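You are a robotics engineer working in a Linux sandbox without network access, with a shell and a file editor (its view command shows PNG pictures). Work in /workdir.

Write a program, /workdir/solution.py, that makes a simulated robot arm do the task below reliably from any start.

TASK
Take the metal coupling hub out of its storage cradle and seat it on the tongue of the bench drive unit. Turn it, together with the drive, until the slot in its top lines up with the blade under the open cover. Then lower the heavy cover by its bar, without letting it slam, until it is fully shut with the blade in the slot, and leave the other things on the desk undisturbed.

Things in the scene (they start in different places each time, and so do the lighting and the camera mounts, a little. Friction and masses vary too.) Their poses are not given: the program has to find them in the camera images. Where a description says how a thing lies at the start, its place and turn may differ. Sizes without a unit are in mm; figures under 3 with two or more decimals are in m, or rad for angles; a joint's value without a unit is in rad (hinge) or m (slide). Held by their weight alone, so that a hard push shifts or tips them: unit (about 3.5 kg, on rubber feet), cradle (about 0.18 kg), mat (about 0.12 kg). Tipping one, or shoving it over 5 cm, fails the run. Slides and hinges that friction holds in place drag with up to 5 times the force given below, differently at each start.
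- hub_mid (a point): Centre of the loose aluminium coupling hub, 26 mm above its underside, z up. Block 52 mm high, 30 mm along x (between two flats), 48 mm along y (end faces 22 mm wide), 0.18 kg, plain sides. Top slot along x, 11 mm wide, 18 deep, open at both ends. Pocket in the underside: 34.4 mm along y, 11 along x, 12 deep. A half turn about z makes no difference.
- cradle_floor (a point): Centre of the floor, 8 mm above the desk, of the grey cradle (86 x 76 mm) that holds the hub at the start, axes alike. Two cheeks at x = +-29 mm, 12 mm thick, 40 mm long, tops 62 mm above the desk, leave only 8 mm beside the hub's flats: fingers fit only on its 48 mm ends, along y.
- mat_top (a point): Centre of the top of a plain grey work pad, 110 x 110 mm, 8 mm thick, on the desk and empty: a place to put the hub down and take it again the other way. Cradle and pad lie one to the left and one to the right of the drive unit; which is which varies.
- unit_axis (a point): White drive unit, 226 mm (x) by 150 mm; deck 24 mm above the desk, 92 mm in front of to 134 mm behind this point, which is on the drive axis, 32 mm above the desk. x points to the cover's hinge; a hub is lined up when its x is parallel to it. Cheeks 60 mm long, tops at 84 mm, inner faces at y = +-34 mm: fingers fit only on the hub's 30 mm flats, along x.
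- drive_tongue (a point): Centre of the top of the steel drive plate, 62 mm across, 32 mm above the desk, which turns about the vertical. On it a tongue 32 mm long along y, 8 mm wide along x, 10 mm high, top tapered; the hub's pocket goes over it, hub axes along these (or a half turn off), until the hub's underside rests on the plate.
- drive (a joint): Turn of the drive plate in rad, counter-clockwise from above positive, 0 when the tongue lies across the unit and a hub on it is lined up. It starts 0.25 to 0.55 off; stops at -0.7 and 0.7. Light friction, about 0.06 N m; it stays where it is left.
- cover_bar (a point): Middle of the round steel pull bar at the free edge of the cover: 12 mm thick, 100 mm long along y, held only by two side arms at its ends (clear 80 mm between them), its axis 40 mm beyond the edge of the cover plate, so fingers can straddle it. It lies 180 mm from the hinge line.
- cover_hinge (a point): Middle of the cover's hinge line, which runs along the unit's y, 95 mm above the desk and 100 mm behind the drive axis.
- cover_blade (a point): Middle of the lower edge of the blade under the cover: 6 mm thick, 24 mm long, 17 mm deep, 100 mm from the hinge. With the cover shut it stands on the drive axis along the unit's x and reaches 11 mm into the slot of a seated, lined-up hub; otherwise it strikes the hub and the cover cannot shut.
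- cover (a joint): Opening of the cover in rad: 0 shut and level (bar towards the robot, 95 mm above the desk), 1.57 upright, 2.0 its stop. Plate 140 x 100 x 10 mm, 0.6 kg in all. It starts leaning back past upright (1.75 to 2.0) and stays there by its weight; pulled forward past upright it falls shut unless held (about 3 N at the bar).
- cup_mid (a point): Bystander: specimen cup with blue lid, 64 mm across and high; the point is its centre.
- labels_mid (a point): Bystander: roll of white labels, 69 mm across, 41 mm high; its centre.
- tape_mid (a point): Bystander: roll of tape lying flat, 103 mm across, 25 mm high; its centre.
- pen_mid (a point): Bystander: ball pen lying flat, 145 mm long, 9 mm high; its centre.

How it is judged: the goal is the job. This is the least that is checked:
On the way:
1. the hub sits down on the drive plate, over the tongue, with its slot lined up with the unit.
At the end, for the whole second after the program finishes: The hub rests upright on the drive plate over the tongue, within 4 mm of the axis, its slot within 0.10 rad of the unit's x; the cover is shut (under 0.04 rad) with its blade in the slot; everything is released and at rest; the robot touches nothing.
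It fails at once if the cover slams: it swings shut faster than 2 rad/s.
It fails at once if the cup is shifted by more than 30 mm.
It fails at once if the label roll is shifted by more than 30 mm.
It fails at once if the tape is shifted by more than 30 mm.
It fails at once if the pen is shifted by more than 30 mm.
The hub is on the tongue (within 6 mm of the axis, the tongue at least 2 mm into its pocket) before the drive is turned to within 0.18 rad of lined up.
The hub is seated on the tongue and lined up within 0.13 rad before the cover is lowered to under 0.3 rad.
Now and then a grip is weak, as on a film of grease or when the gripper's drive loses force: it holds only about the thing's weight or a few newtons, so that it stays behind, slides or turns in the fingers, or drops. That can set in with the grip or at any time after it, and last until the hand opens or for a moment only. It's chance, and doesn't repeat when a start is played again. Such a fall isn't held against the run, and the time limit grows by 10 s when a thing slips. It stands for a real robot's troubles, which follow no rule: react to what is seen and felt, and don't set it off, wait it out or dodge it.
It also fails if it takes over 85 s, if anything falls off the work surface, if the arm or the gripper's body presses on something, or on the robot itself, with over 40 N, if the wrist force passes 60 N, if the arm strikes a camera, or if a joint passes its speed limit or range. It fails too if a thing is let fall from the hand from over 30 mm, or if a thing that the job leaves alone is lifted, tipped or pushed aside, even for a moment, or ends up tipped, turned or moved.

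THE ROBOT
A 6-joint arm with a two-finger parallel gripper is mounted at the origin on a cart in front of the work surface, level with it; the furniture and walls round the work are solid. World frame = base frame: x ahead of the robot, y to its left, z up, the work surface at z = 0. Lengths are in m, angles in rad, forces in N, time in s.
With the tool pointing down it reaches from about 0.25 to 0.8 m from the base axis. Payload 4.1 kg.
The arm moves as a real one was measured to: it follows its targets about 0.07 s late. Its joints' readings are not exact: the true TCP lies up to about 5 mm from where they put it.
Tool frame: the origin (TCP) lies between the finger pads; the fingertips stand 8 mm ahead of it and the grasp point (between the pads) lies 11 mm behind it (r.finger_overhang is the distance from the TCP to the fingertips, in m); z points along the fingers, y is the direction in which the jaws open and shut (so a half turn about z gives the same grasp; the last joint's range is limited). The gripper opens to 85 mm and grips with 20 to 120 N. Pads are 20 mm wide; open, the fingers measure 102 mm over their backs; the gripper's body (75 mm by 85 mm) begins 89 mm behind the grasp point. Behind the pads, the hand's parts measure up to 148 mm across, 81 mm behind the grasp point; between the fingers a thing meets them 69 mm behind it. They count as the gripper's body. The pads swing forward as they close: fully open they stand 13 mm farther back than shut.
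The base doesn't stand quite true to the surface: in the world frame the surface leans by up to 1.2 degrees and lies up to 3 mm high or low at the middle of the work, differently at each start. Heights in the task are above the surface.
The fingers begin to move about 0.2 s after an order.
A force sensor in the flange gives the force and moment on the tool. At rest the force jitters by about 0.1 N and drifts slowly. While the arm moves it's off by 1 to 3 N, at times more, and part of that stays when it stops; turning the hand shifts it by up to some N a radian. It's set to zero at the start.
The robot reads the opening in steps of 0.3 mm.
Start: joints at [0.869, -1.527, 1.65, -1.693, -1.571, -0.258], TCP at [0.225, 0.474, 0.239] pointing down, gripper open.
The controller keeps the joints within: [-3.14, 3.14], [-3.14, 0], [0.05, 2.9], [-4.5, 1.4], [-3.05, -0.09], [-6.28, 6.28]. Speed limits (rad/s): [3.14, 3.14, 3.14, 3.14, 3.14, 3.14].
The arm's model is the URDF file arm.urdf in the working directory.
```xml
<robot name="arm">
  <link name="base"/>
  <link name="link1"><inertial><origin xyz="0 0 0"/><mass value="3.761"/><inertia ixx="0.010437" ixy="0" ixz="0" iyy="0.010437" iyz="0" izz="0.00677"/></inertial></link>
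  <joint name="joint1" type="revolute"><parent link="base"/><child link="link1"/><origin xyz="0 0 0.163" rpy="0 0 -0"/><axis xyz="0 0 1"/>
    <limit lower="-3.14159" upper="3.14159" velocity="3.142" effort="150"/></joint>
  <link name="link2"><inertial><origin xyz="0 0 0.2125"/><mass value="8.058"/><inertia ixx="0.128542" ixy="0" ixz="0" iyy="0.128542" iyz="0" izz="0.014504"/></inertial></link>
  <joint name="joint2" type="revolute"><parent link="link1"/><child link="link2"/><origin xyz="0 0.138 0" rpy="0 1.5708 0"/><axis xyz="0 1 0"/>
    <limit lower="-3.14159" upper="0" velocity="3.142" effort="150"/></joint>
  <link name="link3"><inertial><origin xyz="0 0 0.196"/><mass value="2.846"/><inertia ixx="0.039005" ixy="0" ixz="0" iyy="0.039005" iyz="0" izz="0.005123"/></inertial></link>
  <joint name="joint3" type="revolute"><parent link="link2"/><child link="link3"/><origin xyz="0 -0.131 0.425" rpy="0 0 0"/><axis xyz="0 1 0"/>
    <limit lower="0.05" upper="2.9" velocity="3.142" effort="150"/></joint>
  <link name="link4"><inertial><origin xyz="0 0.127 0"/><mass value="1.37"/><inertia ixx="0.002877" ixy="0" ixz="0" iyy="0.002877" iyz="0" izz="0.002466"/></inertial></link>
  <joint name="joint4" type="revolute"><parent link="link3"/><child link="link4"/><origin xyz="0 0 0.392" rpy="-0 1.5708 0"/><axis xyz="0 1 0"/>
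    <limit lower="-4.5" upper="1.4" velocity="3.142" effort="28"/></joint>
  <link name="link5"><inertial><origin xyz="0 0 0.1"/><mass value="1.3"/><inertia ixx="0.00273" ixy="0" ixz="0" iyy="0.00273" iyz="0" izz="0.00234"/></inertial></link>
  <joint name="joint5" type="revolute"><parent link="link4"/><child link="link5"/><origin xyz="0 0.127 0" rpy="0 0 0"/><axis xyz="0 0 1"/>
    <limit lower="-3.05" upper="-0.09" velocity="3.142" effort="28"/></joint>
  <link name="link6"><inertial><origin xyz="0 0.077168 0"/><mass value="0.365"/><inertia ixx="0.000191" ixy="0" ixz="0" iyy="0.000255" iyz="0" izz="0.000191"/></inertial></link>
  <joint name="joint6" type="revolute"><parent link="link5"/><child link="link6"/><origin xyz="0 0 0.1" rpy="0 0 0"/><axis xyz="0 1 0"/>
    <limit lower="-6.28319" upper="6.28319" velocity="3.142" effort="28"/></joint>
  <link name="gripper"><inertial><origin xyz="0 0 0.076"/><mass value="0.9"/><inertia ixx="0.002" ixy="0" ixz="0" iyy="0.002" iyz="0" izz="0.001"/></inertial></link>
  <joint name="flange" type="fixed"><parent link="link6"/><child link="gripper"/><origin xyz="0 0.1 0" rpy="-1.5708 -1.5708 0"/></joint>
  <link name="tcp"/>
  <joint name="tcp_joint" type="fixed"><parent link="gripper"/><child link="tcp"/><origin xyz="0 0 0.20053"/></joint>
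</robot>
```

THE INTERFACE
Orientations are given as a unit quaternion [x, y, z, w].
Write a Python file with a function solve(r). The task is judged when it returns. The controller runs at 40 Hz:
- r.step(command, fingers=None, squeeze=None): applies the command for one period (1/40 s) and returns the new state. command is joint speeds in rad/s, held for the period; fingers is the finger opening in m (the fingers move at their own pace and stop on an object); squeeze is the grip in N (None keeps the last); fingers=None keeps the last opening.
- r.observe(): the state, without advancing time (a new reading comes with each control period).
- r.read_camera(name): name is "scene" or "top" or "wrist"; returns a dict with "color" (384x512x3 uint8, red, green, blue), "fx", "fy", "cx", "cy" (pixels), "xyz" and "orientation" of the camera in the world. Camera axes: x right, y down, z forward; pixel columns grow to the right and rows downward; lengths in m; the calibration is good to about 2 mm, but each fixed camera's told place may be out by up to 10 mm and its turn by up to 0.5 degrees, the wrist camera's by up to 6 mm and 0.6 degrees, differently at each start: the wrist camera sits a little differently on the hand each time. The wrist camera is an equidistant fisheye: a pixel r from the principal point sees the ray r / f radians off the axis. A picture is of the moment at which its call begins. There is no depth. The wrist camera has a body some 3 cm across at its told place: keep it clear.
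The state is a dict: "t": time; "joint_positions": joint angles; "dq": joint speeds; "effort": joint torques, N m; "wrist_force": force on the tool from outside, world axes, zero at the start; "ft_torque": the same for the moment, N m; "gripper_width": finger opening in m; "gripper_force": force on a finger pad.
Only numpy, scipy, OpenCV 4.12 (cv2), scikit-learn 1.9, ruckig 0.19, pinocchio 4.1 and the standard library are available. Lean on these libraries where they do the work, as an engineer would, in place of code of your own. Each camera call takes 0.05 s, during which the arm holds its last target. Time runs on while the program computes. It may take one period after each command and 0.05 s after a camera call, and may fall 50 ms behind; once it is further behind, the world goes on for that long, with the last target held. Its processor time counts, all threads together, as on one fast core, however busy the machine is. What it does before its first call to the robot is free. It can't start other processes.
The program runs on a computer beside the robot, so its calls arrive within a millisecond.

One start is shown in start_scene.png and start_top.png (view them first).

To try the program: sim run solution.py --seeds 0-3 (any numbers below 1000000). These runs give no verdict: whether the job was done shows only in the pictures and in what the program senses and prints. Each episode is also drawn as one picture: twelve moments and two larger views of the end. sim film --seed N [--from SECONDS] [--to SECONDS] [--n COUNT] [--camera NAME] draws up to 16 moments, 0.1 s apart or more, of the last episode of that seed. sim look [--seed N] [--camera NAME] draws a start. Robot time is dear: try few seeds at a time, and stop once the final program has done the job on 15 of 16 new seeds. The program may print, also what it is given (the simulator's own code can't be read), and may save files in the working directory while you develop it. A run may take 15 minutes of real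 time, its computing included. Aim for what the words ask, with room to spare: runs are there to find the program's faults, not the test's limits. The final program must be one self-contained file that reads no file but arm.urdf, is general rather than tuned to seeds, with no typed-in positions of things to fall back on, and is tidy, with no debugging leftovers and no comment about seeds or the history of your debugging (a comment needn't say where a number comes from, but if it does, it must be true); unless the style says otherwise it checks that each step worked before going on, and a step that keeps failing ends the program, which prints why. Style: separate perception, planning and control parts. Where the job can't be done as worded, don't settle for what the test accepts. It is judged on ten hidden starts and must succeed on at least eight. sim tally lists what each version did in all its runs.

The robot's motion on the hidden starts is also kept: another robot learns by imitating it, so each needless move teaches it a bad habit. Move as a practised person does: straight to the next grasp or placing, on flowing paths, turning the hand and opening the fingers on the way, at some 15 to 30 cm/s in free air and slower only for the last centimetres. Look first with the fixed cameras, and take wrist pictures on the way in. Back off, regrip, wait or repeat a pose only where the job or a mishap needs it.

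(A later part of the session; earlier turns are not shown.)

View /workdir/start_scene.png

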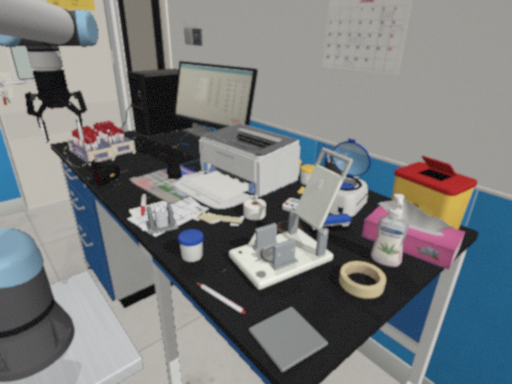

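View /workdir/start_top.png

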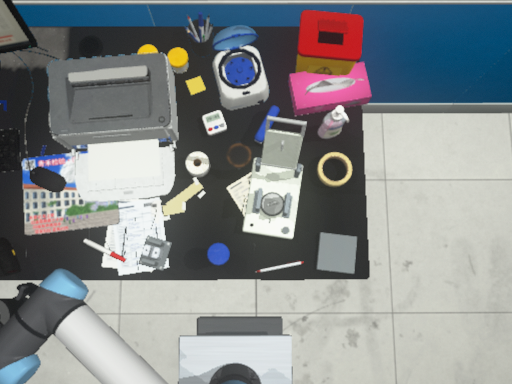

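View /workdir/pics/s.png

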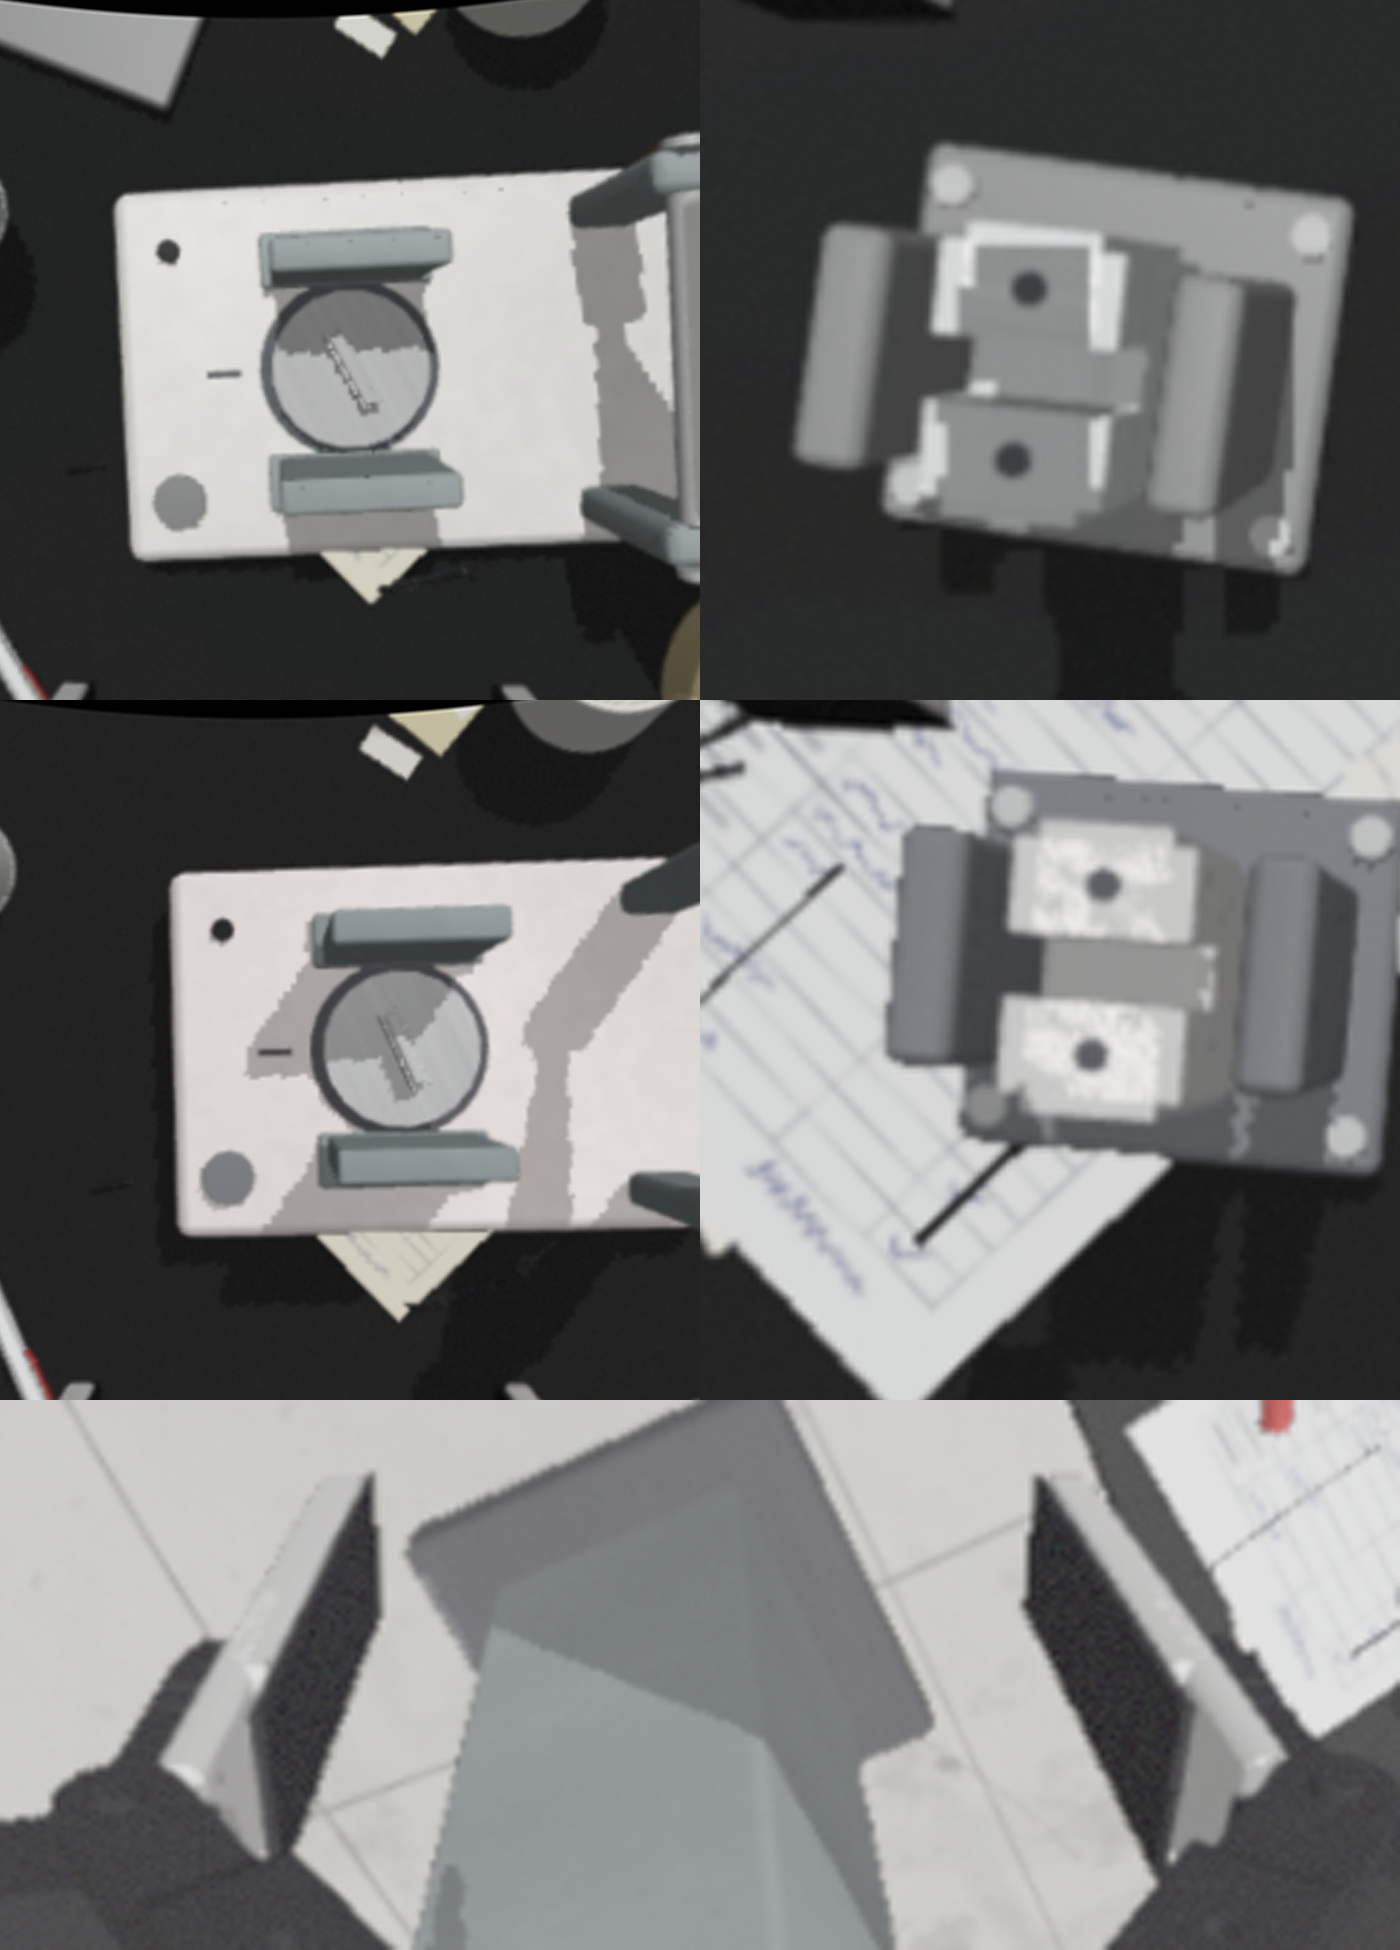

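```bash
cd /workdir; cat > dev/ba.py <<'E'
import sys;sys.path.insert(0,'dev')
from cal import *
G0=dict(pw=11,px=0,pg=42.7,pg2=42.7,pt=-5,pb=-42.5,r1=31,r2=35,z2=-7,dx=-71,dy=50,dz=-6,dr=4.6,kx=-71,ky=-50,kz=-4,kr=10.8,ez=-10,ew=75,ef=-92,i0=-58,i1=-44,iw=1.25,hy=14,hr=2.8,sx=36,sy=31,sr=4,sz=-51,hx=15,he=24)
def pads(g):
    E=[]
    for s in(1,-1):
        C=[(g['px']+g['pw'],s*g['pg'],g['pt']),(g['px']-g['pw'],s*g['pg'],g['pt']),(g['px']-g['pw'],s*g['pg2'],g['pb']),(g['px']+g['pw'],s*g['pg2'],g['pb'])][::-s]
        E+=[line(C[i],C[(i+1)%4]) for i in range(4)]
    return np.vstack(E)
def unit(g):
    a=np.r_[np.linspace(-.9,.9,16),np.pi+np.linspace(-.9,.9,16)];w,f,z=g['ew'],g['ef'],g['ez']
    return np.vstack([circ(0,0,0,g['r1'],ang=a),circ(0,0,g['z2'],g['r2'],sg=-1,ang=a),circ(g['dx'],g['dy'],g['dz'],g['dr'],12,-1),circ(g['kx'],g['ky'],g['kz'],g['kr'],16,-1),
      line((90,w,z),(-110,w,z),20),line((f,85,z),(f,-85,z),20),line((-110,-w,z),(90,-w,z),20),line((g['i0'],g['iw'],-8),(g['i1'],g['iw'],-8),4),line((g['i1'],-g['iw'],-8),(g['i0'],-g['iw'],-8),4)])
def hub(g):
    x,e=g['hx'],g['he']
    return np.vstack([circ(0,s*g['hy'],0,g['hr'],16,-1) for s in(1,-1)]+[line((s*x,s*a,0),(s*x,s*b,0),4) for s in(1,-1) for a,b in((-20,-5.5),(5.5,20))]+[line((s*11,s*e,0),(-s*11,s*e,0),5) for s in(1,-1)])
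def cradle(g): return np.vstack([circ(a*g['sx'],b*g['sy'],g['sz'],g['sr'],12) for a in(1,-1) for b in(1,-1)])
def init(c,T,E,R,yaws,zs=(0,)):
    g=np.log(cv2.GaussianBlur(c['color'].astype('f4').mean(2),(0,0),1)+10);gx,gy=cv2.Sobel(g,-1,1,0)/8,cv2.Sobel(g,-1,0,1)/8;n=np.hypot(gx,gy)+.02;G=np.dstack([gx/n,gy/n]);best=(-9,)
    o=np.arange(-R,R+.1,1.);O=np.stack(np.meshgrid(o,o,zs),-1).reshape(-1,3)
    for y in yaws:
        Ry=pin.exp3(np.array([0,0,y]));P=E[:,:3]@Ry.T;t=proj(c,T,P+1e-4*E[:,3:]@Ry.T)-proj(c,T,P);t/=np.linalg.norm(t,axis=1)[:,None]
        uv=proj(c,T,P+O[:,None]/1e3).astype('f4');S=(cv2.remap(G,uv,None,1)*np.c_[t[:,1],-t[:,0]]).sum(2).mean(1)
        if S.max()>best[0]:best=(S.max(),np.r_[O[S.argmax()],0,0,y*1e3])
    return best[1]
keys=list(G0);x0=[G0[k] for k in keys];sig=[3]*len(keys);mean=list(x0);obs=[];
sig[keys.index('pt')]=.3
def new(v,s,mu=None):
    i=len(x0);x0.extend(v);sig.extend(s);mean.extend(v if mu is None else mu);return slice(i,i+len(v))
info=[]
for s in range(20):
    d=pickle.load(open(f'data/start_{s}.pkl','rb'));c=d['wrist'];M0=fk(d['state']['joint_positions']).inverse()*cam(c)
    v=init(c,M0.inverse(),pads(G0),8,[0],(-4,-2,0,2,4))
    mo=new(np.r_[-M0.rotation.T@v[:3],0,0,0],[3]*3+[4]*3,[0]*6)
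    obs.append((c,pads,lambda x,mo=mo,M0=M0:(M0*ex(x[mo])).inverse(),[mo],'pads'));jo=None;po={}
    if s in(1,2,11,14):
        L=pickle.load(open(f'data/survey_{s}.pkl','rb'));jo=new([0]*6,[3]*6)
        for name,fn,z,idx in(('unit',unit,32,(5,6,7,8,9,10)),('hub',hub,60,(3,2,4)),('cradle',cradle,60,(3,2,4))):
            if name!='cradle':
                o=L['coarse'][name];B=ex([o[0]*1e3,o[1]*1e3,z,0,0,o[2]*1e3]);c=L['pics'][idx[0]][1]
                B=B*ex(init(c,(cam(c)*ex(x0[mo])).inverse()*B,fn(G0),26,np.arange(-.16,.17,.02),(-3,0,3)))
            po[name]=p=new([0]*6,[10,10,5,12,12,100])
            for i in idx:
                n,c,st=L['pics'][i]
                obs.append((c,fn,lambda x,mo=mo,M0=M0,jo=jo,p=p,B=B,q=st['joint_positions']:(fk(q+x[jo]/1e3)*M0*ex(x[mo])).inverse()*B*ex(x[p]),[mo,jo,p],f'{s} {name} {i}'))
    info.append((s,mo,jo,po))
x=np.array(x0,float);sig=np.array(sig);mean=np.array(mean)
for reach in(4,3,3,2,2,1.5,1.5,1.5):
    H=np.diag(1/sig**2);b=-(x-mean)/sig**2;rep=[]
    for c,fn,Tf,sl,nm in obs:
        f=lambda x:fn(dict(zip(keys,x)));tg,n,ok=meas(c,Tf(x),f(x),reach);E=f(x)
        res=lambda x,E:((proj(c,Tf(x),E[:,:3])-tg)*n).sum(1)
        r0=res(x,E);idx=np.r_[tuple([slice(0,len(keys))]+sl)];J=[]
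        for i in idx:
            y=x.copy();y[i]+=.01;J.append((res(y,f(y) if i<len(keys) else E)-r0)/.01)
        J=np.array(J).T;w=ok/(1+(r0/(reach*.3))**2)/.4**2
        H[np.ix_(idx,idx)]+=J.T@(J*w[:,None]);b[idx]-=J.T@(w*r0);rep.append('%s %.2f/%.2f'%(nm,ok.mean(),np.median(abs(r0[ok]))))
    x+=np.linalg.solve(H,b)
sd=np.sqrt(np.diag(np.linalg.inv(H)));print(rep)
print({k:'%.2f(%.2f)'%(a,b) for k,a,b in zip(keys,x,sd)})
for s,mo,jo,po in info: print(s,x[mo],sd[mo],*( [x[jo]]+[x[p] for p in po.values()] if jo else []))
print(np.mean([x[i[1]] for i in info],0))
E
python3 dev/ba.py
```

```text
['pads 0.75/0.20', 'pads 0.75/0.20', '1 unit 5 0.98/0.20', '1 unit 6 0.86/0.21', '1 unit 7 0.99/0.20', '1 unit 8 0.98/0.17', '1 unit 9 0.99/0.15', '1 unit 10 0.99/0.16', '1 hub 3 1.00/0.11', '1 hub 2 1.00/0.12', '1 hub 4 1.00/0.13', '1 cradle 3 0.94/0.47', '1 cradle 2 0.77/0.34', '1 cradle 4 0.56/0.50', 'pads 0.75/0.21', '2 unit 5 0.96/0.13', '2 unit 6 0.94/0.16', '2 unit 7 0.97/0.15', '2 unit 8 0.97/0.15', '2 unit 9 0.97/0.14', '2 unit 10 0.95/0.18', '2 hub 3 0.95/0.12', '2 hub 2 1.00/0.18', '2 hub 4 1.00/0.14', '2 cradle 3 0.85/0.35', '2 cradle 2 0.83/0.27', '2 cradle 4 0.60/0.63', 'pads 0.75/0.16', 'pads 0.75/0.15', 'pads 0.76/0.21', 'pads 0.76/0.16', 'pads 0.76/0.17', 'pads 0.75/0.17', 'pads 0.75/0.17', 'pads 0.75/0.10', 'pads 0.75/0.16', '11 unit 5 0.97/0.14', '11 unit 6 0.93/0.16', '11 unit 7 0.96/0.15', '11 unit 8 0.94/0.17', '11 unit 9 0.96/0.18', '11 unit 10 0.96/0.18', '11 hub 3 1.00/0.13', '11 hub 2 1.00/0.19', '11 hub 4 1.00/0.16', '11 cradle 3 0.96/0.14', '11 cradle 2 1.00/0.13', '11 cradle 4 0.62/0.08', 'pads 0.75/0.21', 'pads 0.75/0.22', 'pads 0.75/0.21', '14 unit 5 0.92/0.14', '14 unit 6 0.84/0.17', '14 unit 7 0.91/0.14', '14 unit 8 0.90/0.16', '14 unit 9 0.90/0.13', '14 unit 10 0.91/0.14', '14 hub 3 0.93/0.19', '14 hub 2 1.00/0.10', '14 hub 4 0.95/0.16', '14 cradle 3 0.92/0.14', '14 cradle 2 0.98/0.15', '14 cradle 4 0.58/0.14', 'pads 0.75/0.18', 'pads 0.75/0.18',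 'pads 0.75/0.17', 'pads 0.75/0.19', 'pads 0.75/0.17']
{'pw': '10.88(0.04)', 'px': '-0.08(0.28)', 'pg': '43.45(0.15)', 'pg2': '43.50(0.16)', 'pt': '-4.93(0.29)', 'pb': '-41.70(0.71)', 'r1': '30.74(0.03)', 'r2': '35.66(0.03)', 'z2': '-6.33(0.22)', 'dx': '-70.26(0.09)', 'dy': '50.06(0.07)', 'dz': '-7.19(0.37)', 'dr': '4.63(0.03)', 'kx': '-70.22(0.07)', 'ky': '-50.33(0.07)', 'kz': '-6.45(0.30)', 'kr': '11.04(0.03)', 'ez': '-12.33(0.23)', 'ew': '74.93(0.05)', 'ef': '-91.82(0.07)', 'i0': '-58.00(3.00)', 'i1': '-44.00(3.00)', 'iw': '1.40(0.04)', 'hy': '14.00(0.03)', 'hr': '2.71(0.02)', 'sx': '36.11(0.05)', 'sy': '29.99(0.04)', 'sr': '4.03(0.02)', 'sz': '-50.62(1.98)', 'hx': '15.18(0.03)', 'he': '24.16(0.04)'}
0 [-1.56 -2.95 -0.55  0.18  1.35  6.55] [0.59 0.65 0.61 3.64 2.8  2.43]
1 [ 4.43 -1.47 -1.38  2.77 -0.11  6.16] [0.2  0.22 0.6  0.52 0.69 1.66] [-0.26  0.5   3.28  5.8  -1.54  7.28] [-2.36  5.49  1.92 -2.82 25.35  0.32] [ -1.86   0.92  -0.56  -1.08   3.25 -20.23] [-2.46  2.2   3.94 -5.03  2.5   7.42]
2 [ 0.26 -3.45 -3.13  0.2  -5.87 -0.12] [0.21 0.21 0.61 0.45 0.68 1.69] [-0.33  0.5   1.63  6.5  -1.1   4.19] [-4.26  3.2   2.71 16.7   3.71  1.69] [-1.63  1.44  0.07  5.31  9.35 -2.47] [ -1.03   3.34   3.26  -9.32   5.31 -41.89]
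3 [ 0.17  0.08  1.34 -0.66 -0.26  3.58] [0.58 0.64 0.6  3.63 2.81 2.37]
4 [ 0.19  2.9  -5.34 -0.29 -0.22  4.78] [0.61 0.67 0.62 3.63 2.9  2.4 ]
5 [-0.77  4.95 -2.33 -1.71 -3.89 -1.81] [0.6  0.65 0.62 3.62 2.89 2.38]
6 [-1.48 -0.71  2.5   0.23 -0.73  3.2 ] [0.56 0.63 0.6  3.62 2.76 2.36]
7 [ 2.08  0.01  0.08  0.59 -2.47  2.59] [0.58 0.64 0.61 3.63 2.79 2.36]
8 [ 2.45 -1.19 -0.41  0.   -3.45 -4.52] [0.59 0.65 0.61 3.64 2.83 2.39]
9 [-1.77  0.41 -0.07 -0.94 -3.53  0.83] [0.6  0.65 0.61 3.64 2.9  2.41]
10 [ 3.72 -1.83 -5.46 -0.19  1.75  2.5 ] [0.59 0.66 0.63 3.63 2.78 2.38]
11 [ 0.03 -3.15 -4.38  1.89 -9.95  1.47] [0.22 0.22 0.6  0.53 0.77 1.72] [-0.13  0.5   3.66  6.22 -1.18  5.18] [-5.32  3.55  0.18 -0.29 -3.13 -4.52] [-0.65 -3.07 -1.64 -4.77 -2.47  0.37] [ -0.07  -1.56  -2.04  -3.61  -6.74 -14.37]
12 [ 0.63  1.23  2.99 -0.98  0.59  1.33] [0.58 0.63 0.6  3.61 2.84 2.38]
13 [-2.    0.01  0.9  -0.22 -6.5  -1.39] [0.59 0.64 0.62 3.62 2.86 2.43]
14 [-1.37 -2.33 -1.3  -1.59  2.15  5.52] [0.22 0.23 0.59 0.59 0.77 1.7 ] [-0.14 -0.42  3.49  6.08 -1.74  4.88] [ -2.45   3.01  -1.92  -9.77  -1.97 -13.25] [ -4.44  -1.75  -4.25  -3.11  -9.31 -23.07] [ -4.43  -0.65  -4.11 -20.14   0.43  -2.82]
15 [ 5.13  0.63  1.96  1.69  2.06 -2.01] [0.58 0.63 0.6  3.62 2.83 2.34]
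16 [ 1.62 -2.87  0.24  1.17 -3.84 -1.07] [0.59 0.64 0.61 3.64 2.81 2.39]
17 [ 1.55  2.68  3.62 -1.5  -4.13 -4.64] [0.58 0.62 0.6  3.58 2.85 2.34]
18 [-0.01 -3.67  1.53  0.7  -3.99  0.05] [0.58 0.64 0.61 3.64 2.78 2.4 ]
19 [ 3.62 -0.6  -2.03 -0.32 -3.39 -5.87] [0.59 0.65 0.62 3.63 2.82 2.38]
[ 0.85 -0.57 -0.56  0.05 -2.22  0.86]
```

```bash
cd /workdir; mkdir -p src; cat > src/0_head.py <<'E'
"""Seat the coupling hub on the drive, line it up and shut the cover.

Perception  fits edge models of the parts to the camera pictures.
Planning    turns the poses of the parts into hand poses and routes.
Control     moves the arm in blended strokes, feels for contact and works the fingers.
Job         runs the steps, checks each one and recovers from slips.
"""
from dataclasses import dataclass

import cv2
import numpy as np
import pinocchio as pin
import ruckig
from scipy.optimize import least_squares
from scipy.spatial.transform import Rotation

cv2.setNumThreads(1)

MM = 0.001

# Frames: the hub's is the centre of its underside, the cradle's the centre of its floor,
# the mat's the centre of its top, the unit's the centre of the drive plate's top.
HUB_SIZE = np.array([30, 48, 52]) * MM
HUB_MIDDLE = np.array([0, 0, 26]) * MM
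FLATS, ENDS = 0, 1                  # the hub axis along which the jaws shut
REST_HEIGHT = 8 * MM                # cradle floor and mat top above the desk
PLATE_HEIGHT = 32 * MM              # drive plate above the desk
TONGUE_HEIGHT = 10 * MM
DRIVE_STOP = 0.7
HINGE = np.array([100, 0, 63]) * MM
BAR_REACH = 180 * MM
BAR_THICKNESS = 12 * MM


class Mishap(Exception):
    """A step went wrong, but may be tried again."""


class GiveUp(Exception):
    """The job cannot go on."""


def shift(x=0.0, y=0.0, z=0.0):
    return pin.SE3(np.eye(3), np.array([x, y, z], float))


def turn(axis, angle):
    return pin.SE3(pin.utils.rotate(axis, float(angle)), np.zeros(3))


def yaw_of(pose):
    return np.arctan2(pose.rotation[1, 0], pose.rotation[0, 0])


def fold(angle):
    """The angle nearest to zero among those a whole number of half turns away."""
    return (angle + np.pi / 2) % np.pi - np.pi / 2


E
cat > src/1_perception.py <<'E'
# ======================================================================================
# Perception: edge models (sizes in mm)
# ======================================================================================
# An edge sample is a row (point, tangent, signed). A signed edge is brighter on the
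# left of its tangent; an unsigned one may be brighter on either side.

def line(start, end, spacing, signed=False):
    start, end = np.array(start, float), np.array(end, float)
    length = np.linalg.norm(end - start)
    count = max(1, int(length / spacing))
    points = start + np.outer((np.arange(count) + 1) / (count + 1), end - start)
    return np.c_[points * MM, np.tile([*(end - start) / length, signed], (count, 1))]


def loop(corners, spacing, signed=False):
    return np.vstack([line(a, b, spacing, signed)
                      for a, b in zip(corners, corners[1:] + corners[:1])])


def rectangle(x0, x1, y0, y1, z, spacing):
    return loop([(x0, y0, z), (x1, y0, z), (x1, y1, z), (x0, y1, z)], spacing)


def disc(x, y, z, radius, count, bright):
    angle = np.linspace(0, 2 * np.pi, count, endpoint=False)
    radial = np.c_[np.cos(angle), np.sin(angle), np.zeros(count)]
    tangent = np.cross([0, 0, 1 if bright else -1], radial)
    return np.c_[((x, y, z) + radius * radial) * MM, tangent, np.ones(count)]


class Shape:
    """Edge samples of a thing, and boxes (x0, x1, y0, y1, z0, z1) that fill it."""

    def __init__(self, edges=(), boxes=()):
        self.edges = np.vstack([np.empty((0, 7)), *edges])
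        self.boxes = np.sort(np.reshape(boxes, (-1, 3, 2))) * MM + [0.2 * MM, -0.2 * MM]

    def hides(self, pose, points, eye):
        """Which world points the thing at this pose hides from the eye."""
        origin = pose.actInv(eye)
        rays = (points - eye) @ pose.rotation + 1e-12
        first, second = ((self.boxes[..., i] - origin) / rays[:, None] for i in (0, 1))
        enter, leave = np.minimum(first, second).max(2), np.maximum(first, second).min(2)
        return ((enter < leave) & (enter < 1) & (leave > 0)).any(1)


def placed(edges, pose):
    return np.c_[edges[:, :3] @ pose.rotation.T + pose.translation,
                 edges[:, 3:6] @ pose.rotation.T, edges[:, 6]]


def hub_shape():
    edges = [rectangle(-5.5, 5.5, -17.2, 17.2, 0, 4)]
    boxes = [(-15, 15, -20, 20, 0, 34)]
    for s in (1, -1):
        edges += [disc(0, s * 14, 52, 2.7, 20, bright=False),
                  line((-15, s * 5.5, 52), (15, s * 5.5, 52), 4),
                  line((-15, s * 5.5, 34), (15, s * 5.5, 34), 6),
                  line((s * 15, -5.5, 34), (s * 15, 5.5, 34), 3),
                  line((s * 15, -20, 0), (s * 15, 20, 0), 4)]
        edges += [line((-11, s * 24, z), (11, s * 24, z), 3) for z in (0, 52)]
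        for t in (1, -1):
            edges += [line((t * 15, s * 5.5, 52), (t * 15, s * 20, 52), 3),
                      line((t * 15, s * 5.5, 34), (t * 15, s * 5.5, 52), 4),
                      line((t * 15, s * 20, 0), (t * 15, s * 20, 52), 10),
                      line((t * 11, s * 24, 0), (t * 11, s * 24, 52), 6)]
        boxes += [(-15, 15, s * 5.5, s * 20, 0, 52), (-11, 11, s * 5.5, s * 24, 0, 52)]
    return Shape(edges, boxes)


def cradle_shape(holding=None):
    edges = [rectangle(-43, 43, -38, 38, 0, 6)]
    boxes = [(-43, 43, -38, 38, -8, 0)]
    for s in (1, -1):
        edges += [rectangle(s * 23, s * 35, -20, 20, 54, 6)]
        edges += [disc(s * 36, y, 1, 4, 6, bright=True) for y in (30, -30)]
        boxes += [(s * 23, s * 35, -20, 20, 0, 54)]
    shape = Shape(edges, boxes)
    if holding:
        shape.edges = np.vstack([shape.edges, holding.edges])
        shape.boxes = np.vstack([shape.boxes, holding.boxes])
    return shape


def unit_shape():
    rim = [(80, 75, -12), (-92, 75, -12), (-92, -75, -12), (80, -75, -12)]
    edges = [line(a, b, 7, signed=True) for a, b in zip(rim, rim[1:])]
    edges += [disc(0, 0, 0, 30.75, 48, bright=True),        # drive plate
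              disc(0, 0, -6.3, 35.65, 48, bright=False),    # dark ring round it
              disc(-70.2, 50, -7, 4.6, 12, bright=False),   # lamp
              disc(-70.2, -50.3, -6.5, 11, 16, bright=False)]   # button
    boxes = [(-92, 134, -75, 75, -32, -12)]
    for s in (1, -1):
        boxes += [(-30, 30, s * 34, s * 46, -12, 52), (88, 112, s * 52, s * 72, -12, 72)]
    return Shape(edges, boxes)


def cover_shape():
    """In the cover's frame: origin on the hinge line, bar along -x. The bar is left out,
    as its outline depends on the viewpoint."""
    edges = [line((-140, -50, z), (-140, 50, z), 10) for z in (5, -5)]
    edges += [line((-140, y, -5), (-10, y, -5), 10) for y in (50, -50)]
    return Shape(edges, [(-140, 0, -50, 50, -5, 5)])


def open_pads_shape():
    """The black faces of the fully open finger pads, in the tool frame."""
    edges = []
    for s in (1, -1):
        y = s * 43.45
        corners = [(10.9, y, -42), (10.9, y, -5), (-10.9, y, -5), (-10.9, y, -42)][::-s]
        edges += [line(a, b, 2.5, signed=True) for a, b in zip(corners, corners[1:])]
    return Shape(edges)


def fingertip_reach(opening):
    """How far the fingertips stand ahead of the TCP at this opening (both in m)."""
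    return (8 - 13 * (opening / (85 * MM)) ** 2) * MM


def hand_shape(opening):
    """Pads, finger links, body and camera, in the tool frame."""
    gap, tip = opening / 2 / MM, fingertip_reach(opening) / MM
    boxes = [(-38, 38, -43, 43, -200, -100), (60, 92, -22, 10, -197, -184)]
    for s in (1, -1):
        boxes += [(-11, 11, s * gap, s * (gap + 9), tip - 38, tip),
                  (-14, 14, s * gap, s * (gap + 28), tip - 60, tip - 38),
                  (-19, 19, s * 15, s * 74, -110, tip - 60)]
    return Shape(boxes=boxes)


HUB = hub_shape()
CRADLE = cradle_shape()
FULL_CRADLE = cradle_shape(holding=HUB)
MAT = Shape([rectangle(-55, 55, -55, 55, 0, 5)], [(-55, 55, -55, 55, -8, 0)])
UNIT = unit_shape()
COVER = cover_shape()
OPEN_PADS = open_pads_shape()


def cover_pose(unit, opening):
    return unit * shift(*HINGE) * turn("y", opening)


# ======================================================================================
# Perception: matching models to pictures
# ======================================================================================

def told_pose(shot):
    return pin.SE3(Rotation.from_quat(shot["orientation"]).as_matrix(), np.array(shot["xyz"]))


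class View:
    """One picture with its camera. Screens are (shape, pose) pairs that hide other things."""

    def __init__(self, shot, pose, fisheye=False, screens=()):
        self.pose, self.eye, self.fisheye = pose, pose.translation.copy(), fisheye
        self.screens = list(screens)
        self.focal = np.array([shot["fx"], shot["fy"]])
        self.centre = np.array([shot["cx"], shot["cy"]])
        # On a log scale an edge is about as strong in shadow as in full light.
        self.tone = np.log(cv2.cvtColor(shot["color"].astype(np.float32), cv2.COLOR_RGB2GRAY) + 40)

    def project(self, points):
        local = (points - self.eye) @ self.pose.rotation
        across, depth = local[..., :2], local[..., 2:]
        if not self.fisheye:
            return across / depth * self.focal + self.centre
        radius = np.hypot(local[..., :1], local[..., 1:2]) + 1e-12
        return across * (np.arctan2(radius, depth) / radius) * self.focal + self.centre

    def sample(self, pixels):
        return cv2.remap(self.tone, pixels.astype(np.float32), None, cv2.INTER_CUBIC,
                         borderMode=cv2.BORDER_REPLICATE)

    def plan(self, frame, half_cells, cell):
        """The picture redrawn on the frame's xy plane: columns along x, rows along y."""
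        x, y = np.meshgrid(*(np.arange(-n, n + 1) * cell for n in half_cells))
        points = np.dstack([x, y]) @ frame.rotation.T[:2] + frame.translation
        return self.sample(self.project(points))

    def unhidden(self, points, screens=()):
        pixels = self.project(points)
        seen = ((pixels > 4) & (pixels < np.array(self.tone.shape[::-1]) - 5)).all(1)
        for shape, pose in [*self.screens, *screens]:
            seen &= ~shape.hides(pose, points, self.eye)
        return seen

    def visible_edges(self, shape, pose, screens=()):
        """The shape's edge samples that are in sight and not seen nearly end on."""
        world = placed(shape.edges, pose)
        rays = world[:, :3] - self.eye
        broadside = abs((rays * world[:, 3:6]).sum(1)) < 0.93 * np.linalg.norm(rays, axis=1)
        return shape.edges[broadside & self.unhidden(world[:, :3], [(shape, pose), *screens])]

    def edge_profiles(self, world, reach):
        """Pixels and normals of edge samples, and the edge strength at offsets along them."""
        pixels = self.project(world[:, :3])
        along = self.project(world[:, :3] + 1e-4 * world[:, 3:6]) - pixels
        normals = along[:, ::-1] * (1, -1) / np.linalg.norm(along, axis=1, keepdims=True)
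        offsets = np.arange(-reach - 1, reach + 1.01, 0.25)
        light = np.exp(self.sample(pixels[:, None] + offsets[:, None] * normals[:, None]))
        rise = (light[:, 6:] - light[:, :-6]) / light.mean(1, keepdims=True)
        return pixels, normals, offsets[3:-3], np.where(world[:, 6:] > 0, rise, abs(rise))

    def nearest_edges(self, world, reach):
        """For each edge sample the picture's edge next to it, its normal, and if there is one."""
        pixels, normals, offsets, strength = self.edge_profiles(world, reach)
        inner, offsets = strength[:, 1:-1], offsets[1:-1]
        peaks = (inner >= strength[:, :-2]) & (inner >= strength[:, 2:]) & (inner > 0.025)
        merit = peaks * np.sqrt(abs(inner)) / (1 + (offsets / reach) ** 2)
        return pixels + offsets[merit.argmax(1), None] * normals, normals, peaks.any(1)


@dataclass
class Match:
    pose: pin.SE3
    score: float


def best(matches):
    return max(matches, key=lambda match: match.score)


def direction_channels(x, y):
    """A unit vector and its doubled angle, which is blind to the sign of an edge."""
    return np.stack([x, y, x * x - y * y, 2 * x * y], -1)


def search(view, shape, guesses, span, cell, screens=()):
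    """Slide each guessed pose sideways by up to span; return its best match of edges."""
    outlines = [placed(view.visible_edges(shape, guess, screens), guess) for guess in guesses]
    centre = placed(shape.edges, guesses[0])[:, :3].mean(0)

    def on_plan(points):
        rays = points - view.eye
        return (view.eye + rays * (centre[2] - view.eye[2]) / rays[:, 2:] - centre)[:, :2] / cell

    radius = int(abs(on_plan(np.vstack(outlines)[:, :3])).max(initial=0)) + 2
    slide = np.ceil(np.broadcast_to(span, 2) / cell).astype(int)
    plan = view.plan(shift(*centre), slide + radius, cell)
    gx, gy = cv2.Sobel(plan, -1, 1, 0, scale=1 / 8), cv2.Sobel(plan, -1, 0, 1, scale=1 / 8)
    slope = np.hypot(gx, gy) + 1e-9
    field = direction_channels(gx / slope, gy / slope) * (slope / (slope + 0.02))[..., None]

    matches = []
    for guess, edges in zip(guesses, outlines):
        spots = on_plan(edges[:, :3])
        along = on_plan(edges[:, :3] + 1e-4 * edges[:, 3:6]) - spots
        along /= np.linalg.norm(along, axis=1, keepdims=True)
        wanted = direction_channels(-along[:, 1], along[:, 0])
        wanted *= np.where(edges[:, 6:] > 0, (1, 1, 0, 0), (0, 0, 1, 1))
        columns, rows = (np.round(spots).astype(int) + radius).T
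        template = np.zeros((2 * radius + 1, 2 * radius + 1, 4), np.float32)
        np.add.at(template, (rows, columns), wanted / max(len(edges), 40))
        _, score, _, peak = cv2.minMaxLoc(cv2.matchTemplate(field, template, cv2.TM_CCORR))
        matches.append(Match(shift(*(peak - slide) * cell) * guess, score))
    return matches


def refine(view, shape, guess, spread, screens=(), reaches=(3, 1.5)):
    """Fit a pose to the picture's edges. Spread is how far the guess may be off, along and
    about its own axes. The score is the share of edge samples that found their edge."""
    edges = view.visible_edges(shape, guess, screens)
    if len(edges) < 20:
        return Match(guess, 0.0)
    pivot = shift(*edges[:, :3].mean(0))

    def pose_at(change):
        change = change * spread
        return guess * pivot * pin.SE3(pin.exp3(change[3:]), change[:3]) * pivot.inverse()

    def misses(change, pixels, normals):
        pose = pose_at(change)
        points = edges[:, :3] @ pose.rotation.T + pose.translation
        return ((view.project(points) - pixels) * normals).sum(1)

    def cost(change, pixels, normals, found):
        return np.r_[misses(change, pixels, normals) * found, 0.4 * change]

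    change = np.zeros(6)
    for reach in reaches:
        pixels, normals, found = view.nearest_edges(placed(edges, pose_at(change)), reach)
        change = least_squares(cost, change, args=(pixels, normals, found), loss="soft_l1",
                               f_scale=reach / 6, max_nfev=8, xtol=1e-3).x
    return Match(pose_at(change), np.mean(found & (abs(misses(change, pixels, normals)) < 0.8)))


def turned(pose, limit, step):
    return [pose * turn("z", angle) for angle in np.arange(-limit, limit + step / 2, step)]


# ======================================================================================
# Perception: the things of the job
# ======================================================================================

ON_DESK = np.array([5 * MM, 5 * MM, 5 * MM, 0.01, 0.01, 0.1])
FROM_AFAR = np.array([5 * MM, 5 * MM, 0.1 * MM, 0.001, 0.001, 0.1])


def calibrate_mount(shot, told_mount):
    """The wrist camera's pose in the tool frame, from where it sees the open pads."""
    view = View(shot, told_mount, fisheye=True)
    spread = np.array([4 * MM, 4 * MM, 4 * MM, 0.004, 0.004, 0.004])
    starts = [shift(x * MM, y * MM) for x in (-3, 3) for y in (-3, 3)]
    pads = best(refine(view, OPEN_PADS, start, spread, reaches=(8, 3, 1.5)) for start in starts)
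    if pads.score < 0.6:
        raise GiveUp("the wrist camera does not see the finger pads")
    return pads.pose.inverse() * told_mount


def find_layout(view):
    """Rough poses of unit, cradle and mat from the top camera, searching the arm's reach."""
    cell = 3 * MM
    ahead = shift(0.525, 0, PLATE_HEIGHT)
    unit = best(search(view, UNIT, turned(ahead, 0.6, 0.1), (0.275, 0.4), cell))
    unit = refine(view, UNIT, unit.pose, FROM_AFAR)
    cradles, mats = [], []
    for side in (1, -1):
        beside = shift(0, side * 0.27, REST_HEIGHT - PLATE_HEIGHT) * shift(*unit.pose.translation)
        span = (0.2, 0.16)
        cradles.append(best(search(view, FULL_CRADLE, turned(beside, 1.5, 0.15), span, cell)))
        mats.append(best(search(view, MAT, turned(beside, 0.75, 0.1), span, cell)))
    cradle, mat = max(zip(cradles, mats[::-1]), key=lambda pair: pair[0].score + pair[1].score)
    for name, match, least in (("unit", unit, 0.5), ("cradle", cradle, 0.2), ("mat", mat, 0.4)):
        if match.score < least:
            raise GiveUp(f"the top camera does not see the {name}")
    note("layout", unit.score, [m.score for m in cradles], [m.score for m in mats])  # DEV
    return unit.pose, cradle.pose, refine(view, MAT, mat.pose, FROM_AFAR).pose


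def locate(view, shape, guess, span, swing, screens=()):
    """Exact pose of a thing that stands within span and swing of the guess."""
    size = np.ptp(shape.edges[:, :2], axis=0).max()
    cell = max(1 * MM, size / 80)
    rough = best(search(view, shape, turned(guess, swing, 4 * cell / size), span, cell, screens))
    fine = refine(view, shape, rough.pose, ON_DESK, screens, reaches=(4, 2, 1.5))
    note("locate", rough.score, fine.score, guess.inverse() * fine.pose)  # DEV
    return fine


def find_drive_angle(view, unit, screens=()):
    """Turn of the drive, from the fine lines that run along the tongue: its own edges and
    the plate's brush marks."""
    cell, half = 0.5 * MM, 56
    plan = view.plan(unit, (half, half), cell)
    x, y = np.meshgrid(*[np.arange(-half, half + 1)] * 2)
    # A median filter keeps shadow borders, so taking it away leaves only thin lines.
    grey = cv2.normalize(plan, None, 0, 255, cv2.NORM_MINMAX)
    lines = grey - cv2.medianBlur(np.round(grey).astype(np.uint8), 11)
    inside = np.hypot(x, y) < half
    x, y, lines = x[inside], y[inside], lines[inside]
    points = np.c_[x, y] * cell @ unit.rotation.T[:2] + unit.translation
    seen = view.unhidden(points, [(UNIT, unit), *screens])
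    if seen.mean() < 0.3:
        raise Mishap("the drive plate is hidden")
    x, y, lines = x[seen], y[seen], lines[seen]
    lines = np.tanh(lines / (3 * np.median(abs(lines)) + 1e-6))
    lines -= lines.mean()

    def streakiness(angle):
        strip = np.round(x * np.cos(angle) + y * np.sin(angle)).astype(int) + half
        return np.sum(np.bincount(strip, lines) ** 2 / (np.bincount(strip) + 10))

    angles = np.arange(-DRIVE_STOP, DRIVE_STOP, 0.01)
    scores = np.convolve([streakiness(angle) for angle in angles], np.hanning(7), "same")
    note("drive", angles[scores.argmax()], scores.max() / np.median(scores), scores[abs(angles - angles[scores.argmax()]) > .15].max() / np.median(scores), seen.mean())  # DEV
    return angles[scores.argmax()]


def find_cover_angle(view, unit, low, high):
    """The opening between low and high at which bar and plate best match the picture,
    and the share of their edges seen there."""
    def agreement(opening):
        pose = cover_pose(unit, opening)
        middle = np.array([-BAR_REACH, 0, 0])
        aside = np.cross(pose.actInv(view.eye) - middle, (0, 1, 0))
        aside *= BAR_THICKNESS / 2 / np.linalg.norm(aside)
        outline = [bar + np.r_[s * aside, 0, 0, 0, 0] for s in (1, -1)]
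        return placed(np.vstack([COVER.edges, *outline]), pose)

    bar = line((-BAR_REACH / MM, -40, 0), (-BAR_REACH / MM, 40, 0), 5)
    openings = np.arange(low, high, 0.005)
    world = np.vstack([agreement(opening) for opening in openings])
    strength = view.edge_profiles(world, 0)[3].max(1)
    scores = (strength / (strength + 0.08)).reshape(len(openings), -1).mean(1)
    note("cover", openings[scores.argmax()], scores.max(), scores[abs(openings - openings[scores.argmax()]) > .03].max())  # DEV
    return openings[scores.argmax()], scores.max()


E
cat > dev/note.py <<'E'
def _fmt(a):
    if isinstance(a,pin.SE3): return '<%s mm %s mrad>'%(np.round(a.translation*1e3,1),np.round(pin.log3(a.rotation)*1e3))
    if isinstance(a,str): return a
    return str(np.round(np.array(a,float),3))
np.set_printoptions(suppress=True,linewidth=200)
_CLOCK=[0]
def note(*a): print('%.2f'%_CLOCK[0],*map(_fmt,a))
E
cat > dev/t1.py <<'E'
exec(open('src/0_head.py').read()+open('src/1_perception.py').read()+open('dev/note.py').read())
import sys,pickle,time;sys.path.insert(0,'dev')
from cal import fk
for s in range(20):
    d=pickle.load(open(f'data/start_{s}.pkl','rb'));t=time.process_time();print('--',s)
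    v=View(d['top'],told_pose(d['top']));u,c,m=find_layout(v);t1=time.process_time()
    find_cover_angle(v,u,1.65,2.1)
    M0=fk(d['state']['joint_positions']).inverse()*told_pose(d['wrist']);M=calibrate_mount(d['wrist'],M0)
    note(u,c,m,M0.inverse()*M,t1-t,time.process_time()-t1)
    if s in(1,2,11,14):
        for n,sh,st in pickle.load(open(f'data/survey_{s}.pkl','rb'))['pics'][2:11]:
            T=fk(st['joint_positions']);t=time.process_time();w=View(sh,T*M,True,[(hand_shape(.085),T)])
            if n=='hub': locate(w,FULL_CRADLE,c,.03,.2)
            else:
                U=locate(w,UNIT,u,.03,.05).pose;t1=time.process_time()
                find_drive_angle(w,U) if n=='unit' else find_cover_angle(w,U,1.65,2.1)
            print('   cpu %.3f %.3f'%(time.process_time()-t,time.process_time()-t1))
E
OMP_NUM_THREADS=1 OPENBLAS_NUM_THREADS=1 python3 dev/t1.py
```

```text
-- 0
0.00 layout 0.929 [0.28 0.64] [0.78 0.39]
0.00 cover 1.83 0.862 0.749
0.00 <[ 474.1 -119.2   32. ] mm [   0.    0. -204.] mrad> <[ 549.1 -326.2    8. ] mm [  0.   0. 600.] mrad> <[505.8 152.4   8. ] mm [   0.   -0. -550.] mrad> <[-0.4 -3.1 -0.7] mm [ 0. -3. 14.] mrad> 0.679 0.082
-- 1
0.00 layout 0.899 [0.27 0.66] [0.72 0.42]
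0.00 cover 1.815 0.84 0.746
0.00 <[527.8 -92.6  32. ] mm [  0.   0. 172.] mrad> <[ 413.8 -293.6    8. ] mm [   0.   -0. -300.] mrad> <[428.5 230.7   8. ] mm [ -0.   0. -67.] mrad> <[ 3.8 -1.8 -1.7] mm [0. 1. 0.] mrad> 0.678 0.069
0.00 locate 0.687 0.917 <[17.  -9.8  3.4] mm [ 5. 14. 74.] mrad>
   cpu 0.080 0.161
0.00 locate 0.588 0.872 <[16.8 -9.6  3.1] mm [ 4.  7. 76.] mrad>
   cpu 0.079 0.241
0.00 locate 0.505 0.854 <[16.7 -9.5  6.7] mm [-1. 25. 68.] mrad>
   cpu 0.080 0.320
0.00 locate 0.842 0.918 <[  9.3 -14.7   1.1] mm [-8. 10. 25.] mrad>
0.00 drive 0.37 10.312 2.222 1.0
   cpu 0.070 0.034
0.00 locate 0.704 0.914 <[  9.9 -14.6   1.5] mm [-13.  15.  21.] mrad>
0.00 drive 0.37 7.244 1.631 1.0
   cpu 0.071 0.036
0.00 locate 0.849 0.929 <[ 10.1 -13.7   1.1] mm [-8. 22. 20.] mrad>
0.00 drive 0.38 17.847 3.69 1.0
   cpu 0.073 0.036
0.00 locate 0.848 0.929 <[ 11.9 -13.2   1.1] mm [-10.  19.  22.] mrad>
0.00 drive 0.37 20.917 4.491 1.0
   cpu 0.065 0.032
0.00 locate 0.843 0.967 <[ 12.6 -13.2  -0.5] mm [-15.  30.  21.] mrad>
0.00 cover 1.79 0.694 0.489
   cpu 0.049 0.015
0.00 locate 0.804 0.934 <[ 11.6 -14.6  -1.5] mm [-13.  20.  19.] mrad>
0.00 cover 1.785 0.67 0.429
   cpu 0.049 0.014
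-- 2
0.00 layout 0.94 [0.3  0.75] [0.71 0.44]
0.00 cover 1.845 0.839 0.736
0.00 <[528.6 -34.3  32. ] mm [   0.   -0. -161.] mrad> <[ 558.6 -265.3    8. ] mm [   0.   -0. -150.] mrad> <[463.  164.6   8. ] mm [   0.   -0. -591.] mrad> <[ 0.9 -3.2 -3.6] mm [ 1. -9. -1.] mrad> 0.672 0.074
0.00 locate 0.752 0.908 <[-1.9 -1.3 -2. ] mm [28. -8. 12.] mrad>
   cpu 0.072 0.157
0.00 locate 0.725 0.856 <[-2.7 -1.6 -2.4] mm [25. -9. 15.] mrad>
   cpu 0.079 0.236
0.00 locate 0.75 0.786 <[-3.1 -1.4 -1. ] mm [28.  3. 22.] mrad>
   cpu 0.072 0.308
0.00 locate 0.856 0.962 <[-4.1 -3.   1.4] mm [17. -2.  7.] mrad>
0.00 drive 0.45 11.015 3.235 1.0
   cpu 0.067 0.034
0.00 locate 0.868 1.0 <[-4.1 -2.7  1.6] mm [17. -6.  8.] mrad>
0.00 drive 0.46 14.692 2.57 1.0
   cpu 0.065 0.031
0.00 locate 0.869 0.962 <[-3.4 -2.2  1.8] mm [21. -7.  6.] mrad>
0.00 drive 0.46 14.095 2.183 1.0
   cpu 0.054 0.027
0.00 locate 0.836 0.956 <[-2.7 -2.4  1.6] mm [ 15. -11.   7.] mrad>
0.00 drive 0.45 12.071 3.129 1.0
   cpu 0.051 0.025
0.00 locate 0.836 0.961 <[-1.1 -2.6  0.3] mm [17. -7.  8.] mrad>
0.00 cover 1.84 0.775 0.529
   cpu 0.033 0.010
0.00 locate 0.793 0.942 <[-1.4 -3.3 -0.7] mm [12. -8.  9.] mrad>
0.00 cover 1.835 0.725 0.529
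   cpu 0.034 0.010
-- 3
0.00 layout 0.995 [0.29 0.66] [0.73 0.42]
0.00 cover 1.975 0.838 0.773
0.00 <[458.6 -82.6  32. ] mm [ 0. -0. 34.] mrad> <[ 563.6 -286.6    8. ] mm [   0.   -0. -150.] mrad> <[419.3 202.    8. ] mm [  -0.    0. -262.] mrad> <[0.1 0.3 1.2] mm [ 1. -0.  3.] mrad> 0.537 0.052
-- 4
0.00 layout 0.934 [0.27 0.6 ] [0.8  0.39]
0.00 cover 1.805 0.86 0.763
0.00 <[538.7 -61.4  32. ] mm [  -0.    0. -175.] mrad> <[ 415.7 -247.4    8. ] mm [   0.   -0. -150.] mrad> <[395.3 205.2   8. ] mm [ -0.   0. -84.] mrad> <[ 0.7  3.7 -5.6] mm [ 5. -2.  9.] mrad> 0.543 0.053
-- 5
0.00 layout 0.956 [0.56 0.27] [0.43 0.89]
0.00 cover 1.9 0.859 0.754
0.00 <[520.3 -68.6  32. ] mm [  0.   0. -97.] mrad> <[382.3 240.4   8. ] mm [   0.   -0. -150.] mrad> <[ 515.8 -282.9    8. ] mm [   0.    0. -191.] mrad> <[-0.4  5.3 -2.9] mm [ 0. -6. -2.] mrad> 0.539 0.059
-- 6
0.00 layout 0.962 [0.58 0.28] [0.45 0.91]
0.00 cover 2.025 0.853 0.729
0.00 <[507.8 -55.4  32. ] mm [  0.  -0. -46.] mrad> <[513.8 106.6   8. ] mm [   0.   -0. -600.] mrad> <[ 455.6 -280.9    8. ] mm [  0.   0. 489.] mrad> <[-0.9 -0.6  2.3] mm [ 1. -3.  6.] mrad> 0.559 0.053
-- 7
0.00 layout 0.978 [0.28 0.69] [0.67 0.47]
0.00 cover 1.885 0.771 0.674
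0.00 <[448.1  63.2  32. ] mm [   0.   -0. -104.] mrad> <[ 550.1 -200.8    8. ] mm [  0.   0. 450.] mrad> <[457.7 248.5   8. ] mm [-0. -0. 80.] mrad> <[ 2.7  0.2 -0.1] mm [ 2. -5.  5.] mrad> 0.525 0.06
-- 8
0.00 layout 0.978 [0.57 0.29] [0.4  0.93]
0.00 cover 1.905 0.874 0.768
0.00 <[477.6 -37.6  32. ] mm [  0.  -0. 115.] mrad> <[462.6 211.4   8. ] mm [ 0. -0. -0.] mrad> <[ 432.9 -303.4    8. ] mm [   0.    0. -104.] mrad> <[ 3.  -0.9 -0.8] mm [ 1. -6. -4.] mrad> 0.548 0.051
-- 9
0.00 layout 0.967 [0.48 0.29] [0.45 0.9 ]
0.00 cover 2.015 0.87 0.795
0.00 <[488.5 -16.1  32. ] mm [  0.   0. 111.] mrad> <[455.5 289.9   8. ] mm [  0.   0. 450.] mrad> <[ 471.2 -284.9    8. ] mm [   0.    0. -208.] mrad> <[-0.6  0.5 -0.4] mm [-0. -9.  3.] mrad> 0.601 0.053
-- 10
0.00 layout 0.913 [0.28 0.68] [0.76 0.5 ]
0.00 cover 2.02 0.853 0.746
0.00 <[517.4 -55.   32. ] mm [  -0.    0. -147.] mrad> <[ 532.4 -313.     8. ] mm [  0.   0. 150.] mrad> <[460.7 188.    8. ] mm [ -0.   0. -62.] mrad> <[ 3.9 -1.7 -5.7] mm [1. 1. 4.] mrad> 0.517 0.05
-- 11
0.00 layout 0.923 [0.51 0.29] [0.38 0.93]
0.00 cover 1.935 0.838 0.716
0.00 <[517.7 -24.8  32. ] mm [   0.    0. -185.] mrad> <[427.7 233.2   8. ] mm [   0.   -0. -600.] mrad> <[ 419.5 -268.4    8. ] mm [   0.    0. -233.] mrad> <[-0.  -3.3 -4.6] mm [  1. -10.   1.] mrad> 0.525 0.05
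0.00 locate 0.0 0.0 <[ -7.8 -41.8   0. ] mm [   0.   -0. -200.] mrad>
   cpu 0.021 0.079
0.00 locate 0.0 0.0 <[ -7.8 -41.8   0. ] mm [   0.   -0. -200.] mrad>
   cpu 0.019 0.099
0.00 locate 0.0 0.0 <[ -7.8 -41.8   0. ] mm [   0.   -0. -200.] mrad>
   cpu 0.020 0.118
0.00 locate 0.0 0.0 <[-24.7 -36.1  -0. ] mm [  0.  -0. -50.] mrad>
Traceback (most recent call last):
  File "/workdir/dev/t1.py", line 16, in <module>
    find_drive_angle(w,U) if n=='unit' else find_cover_angle(w,U,1.65,2.1)
    ~~~~~~~~~~~~~~~~^^^^^
  File "<string>", line 415, in find_drive_angle
Mishap: the drive plate is hidden
```

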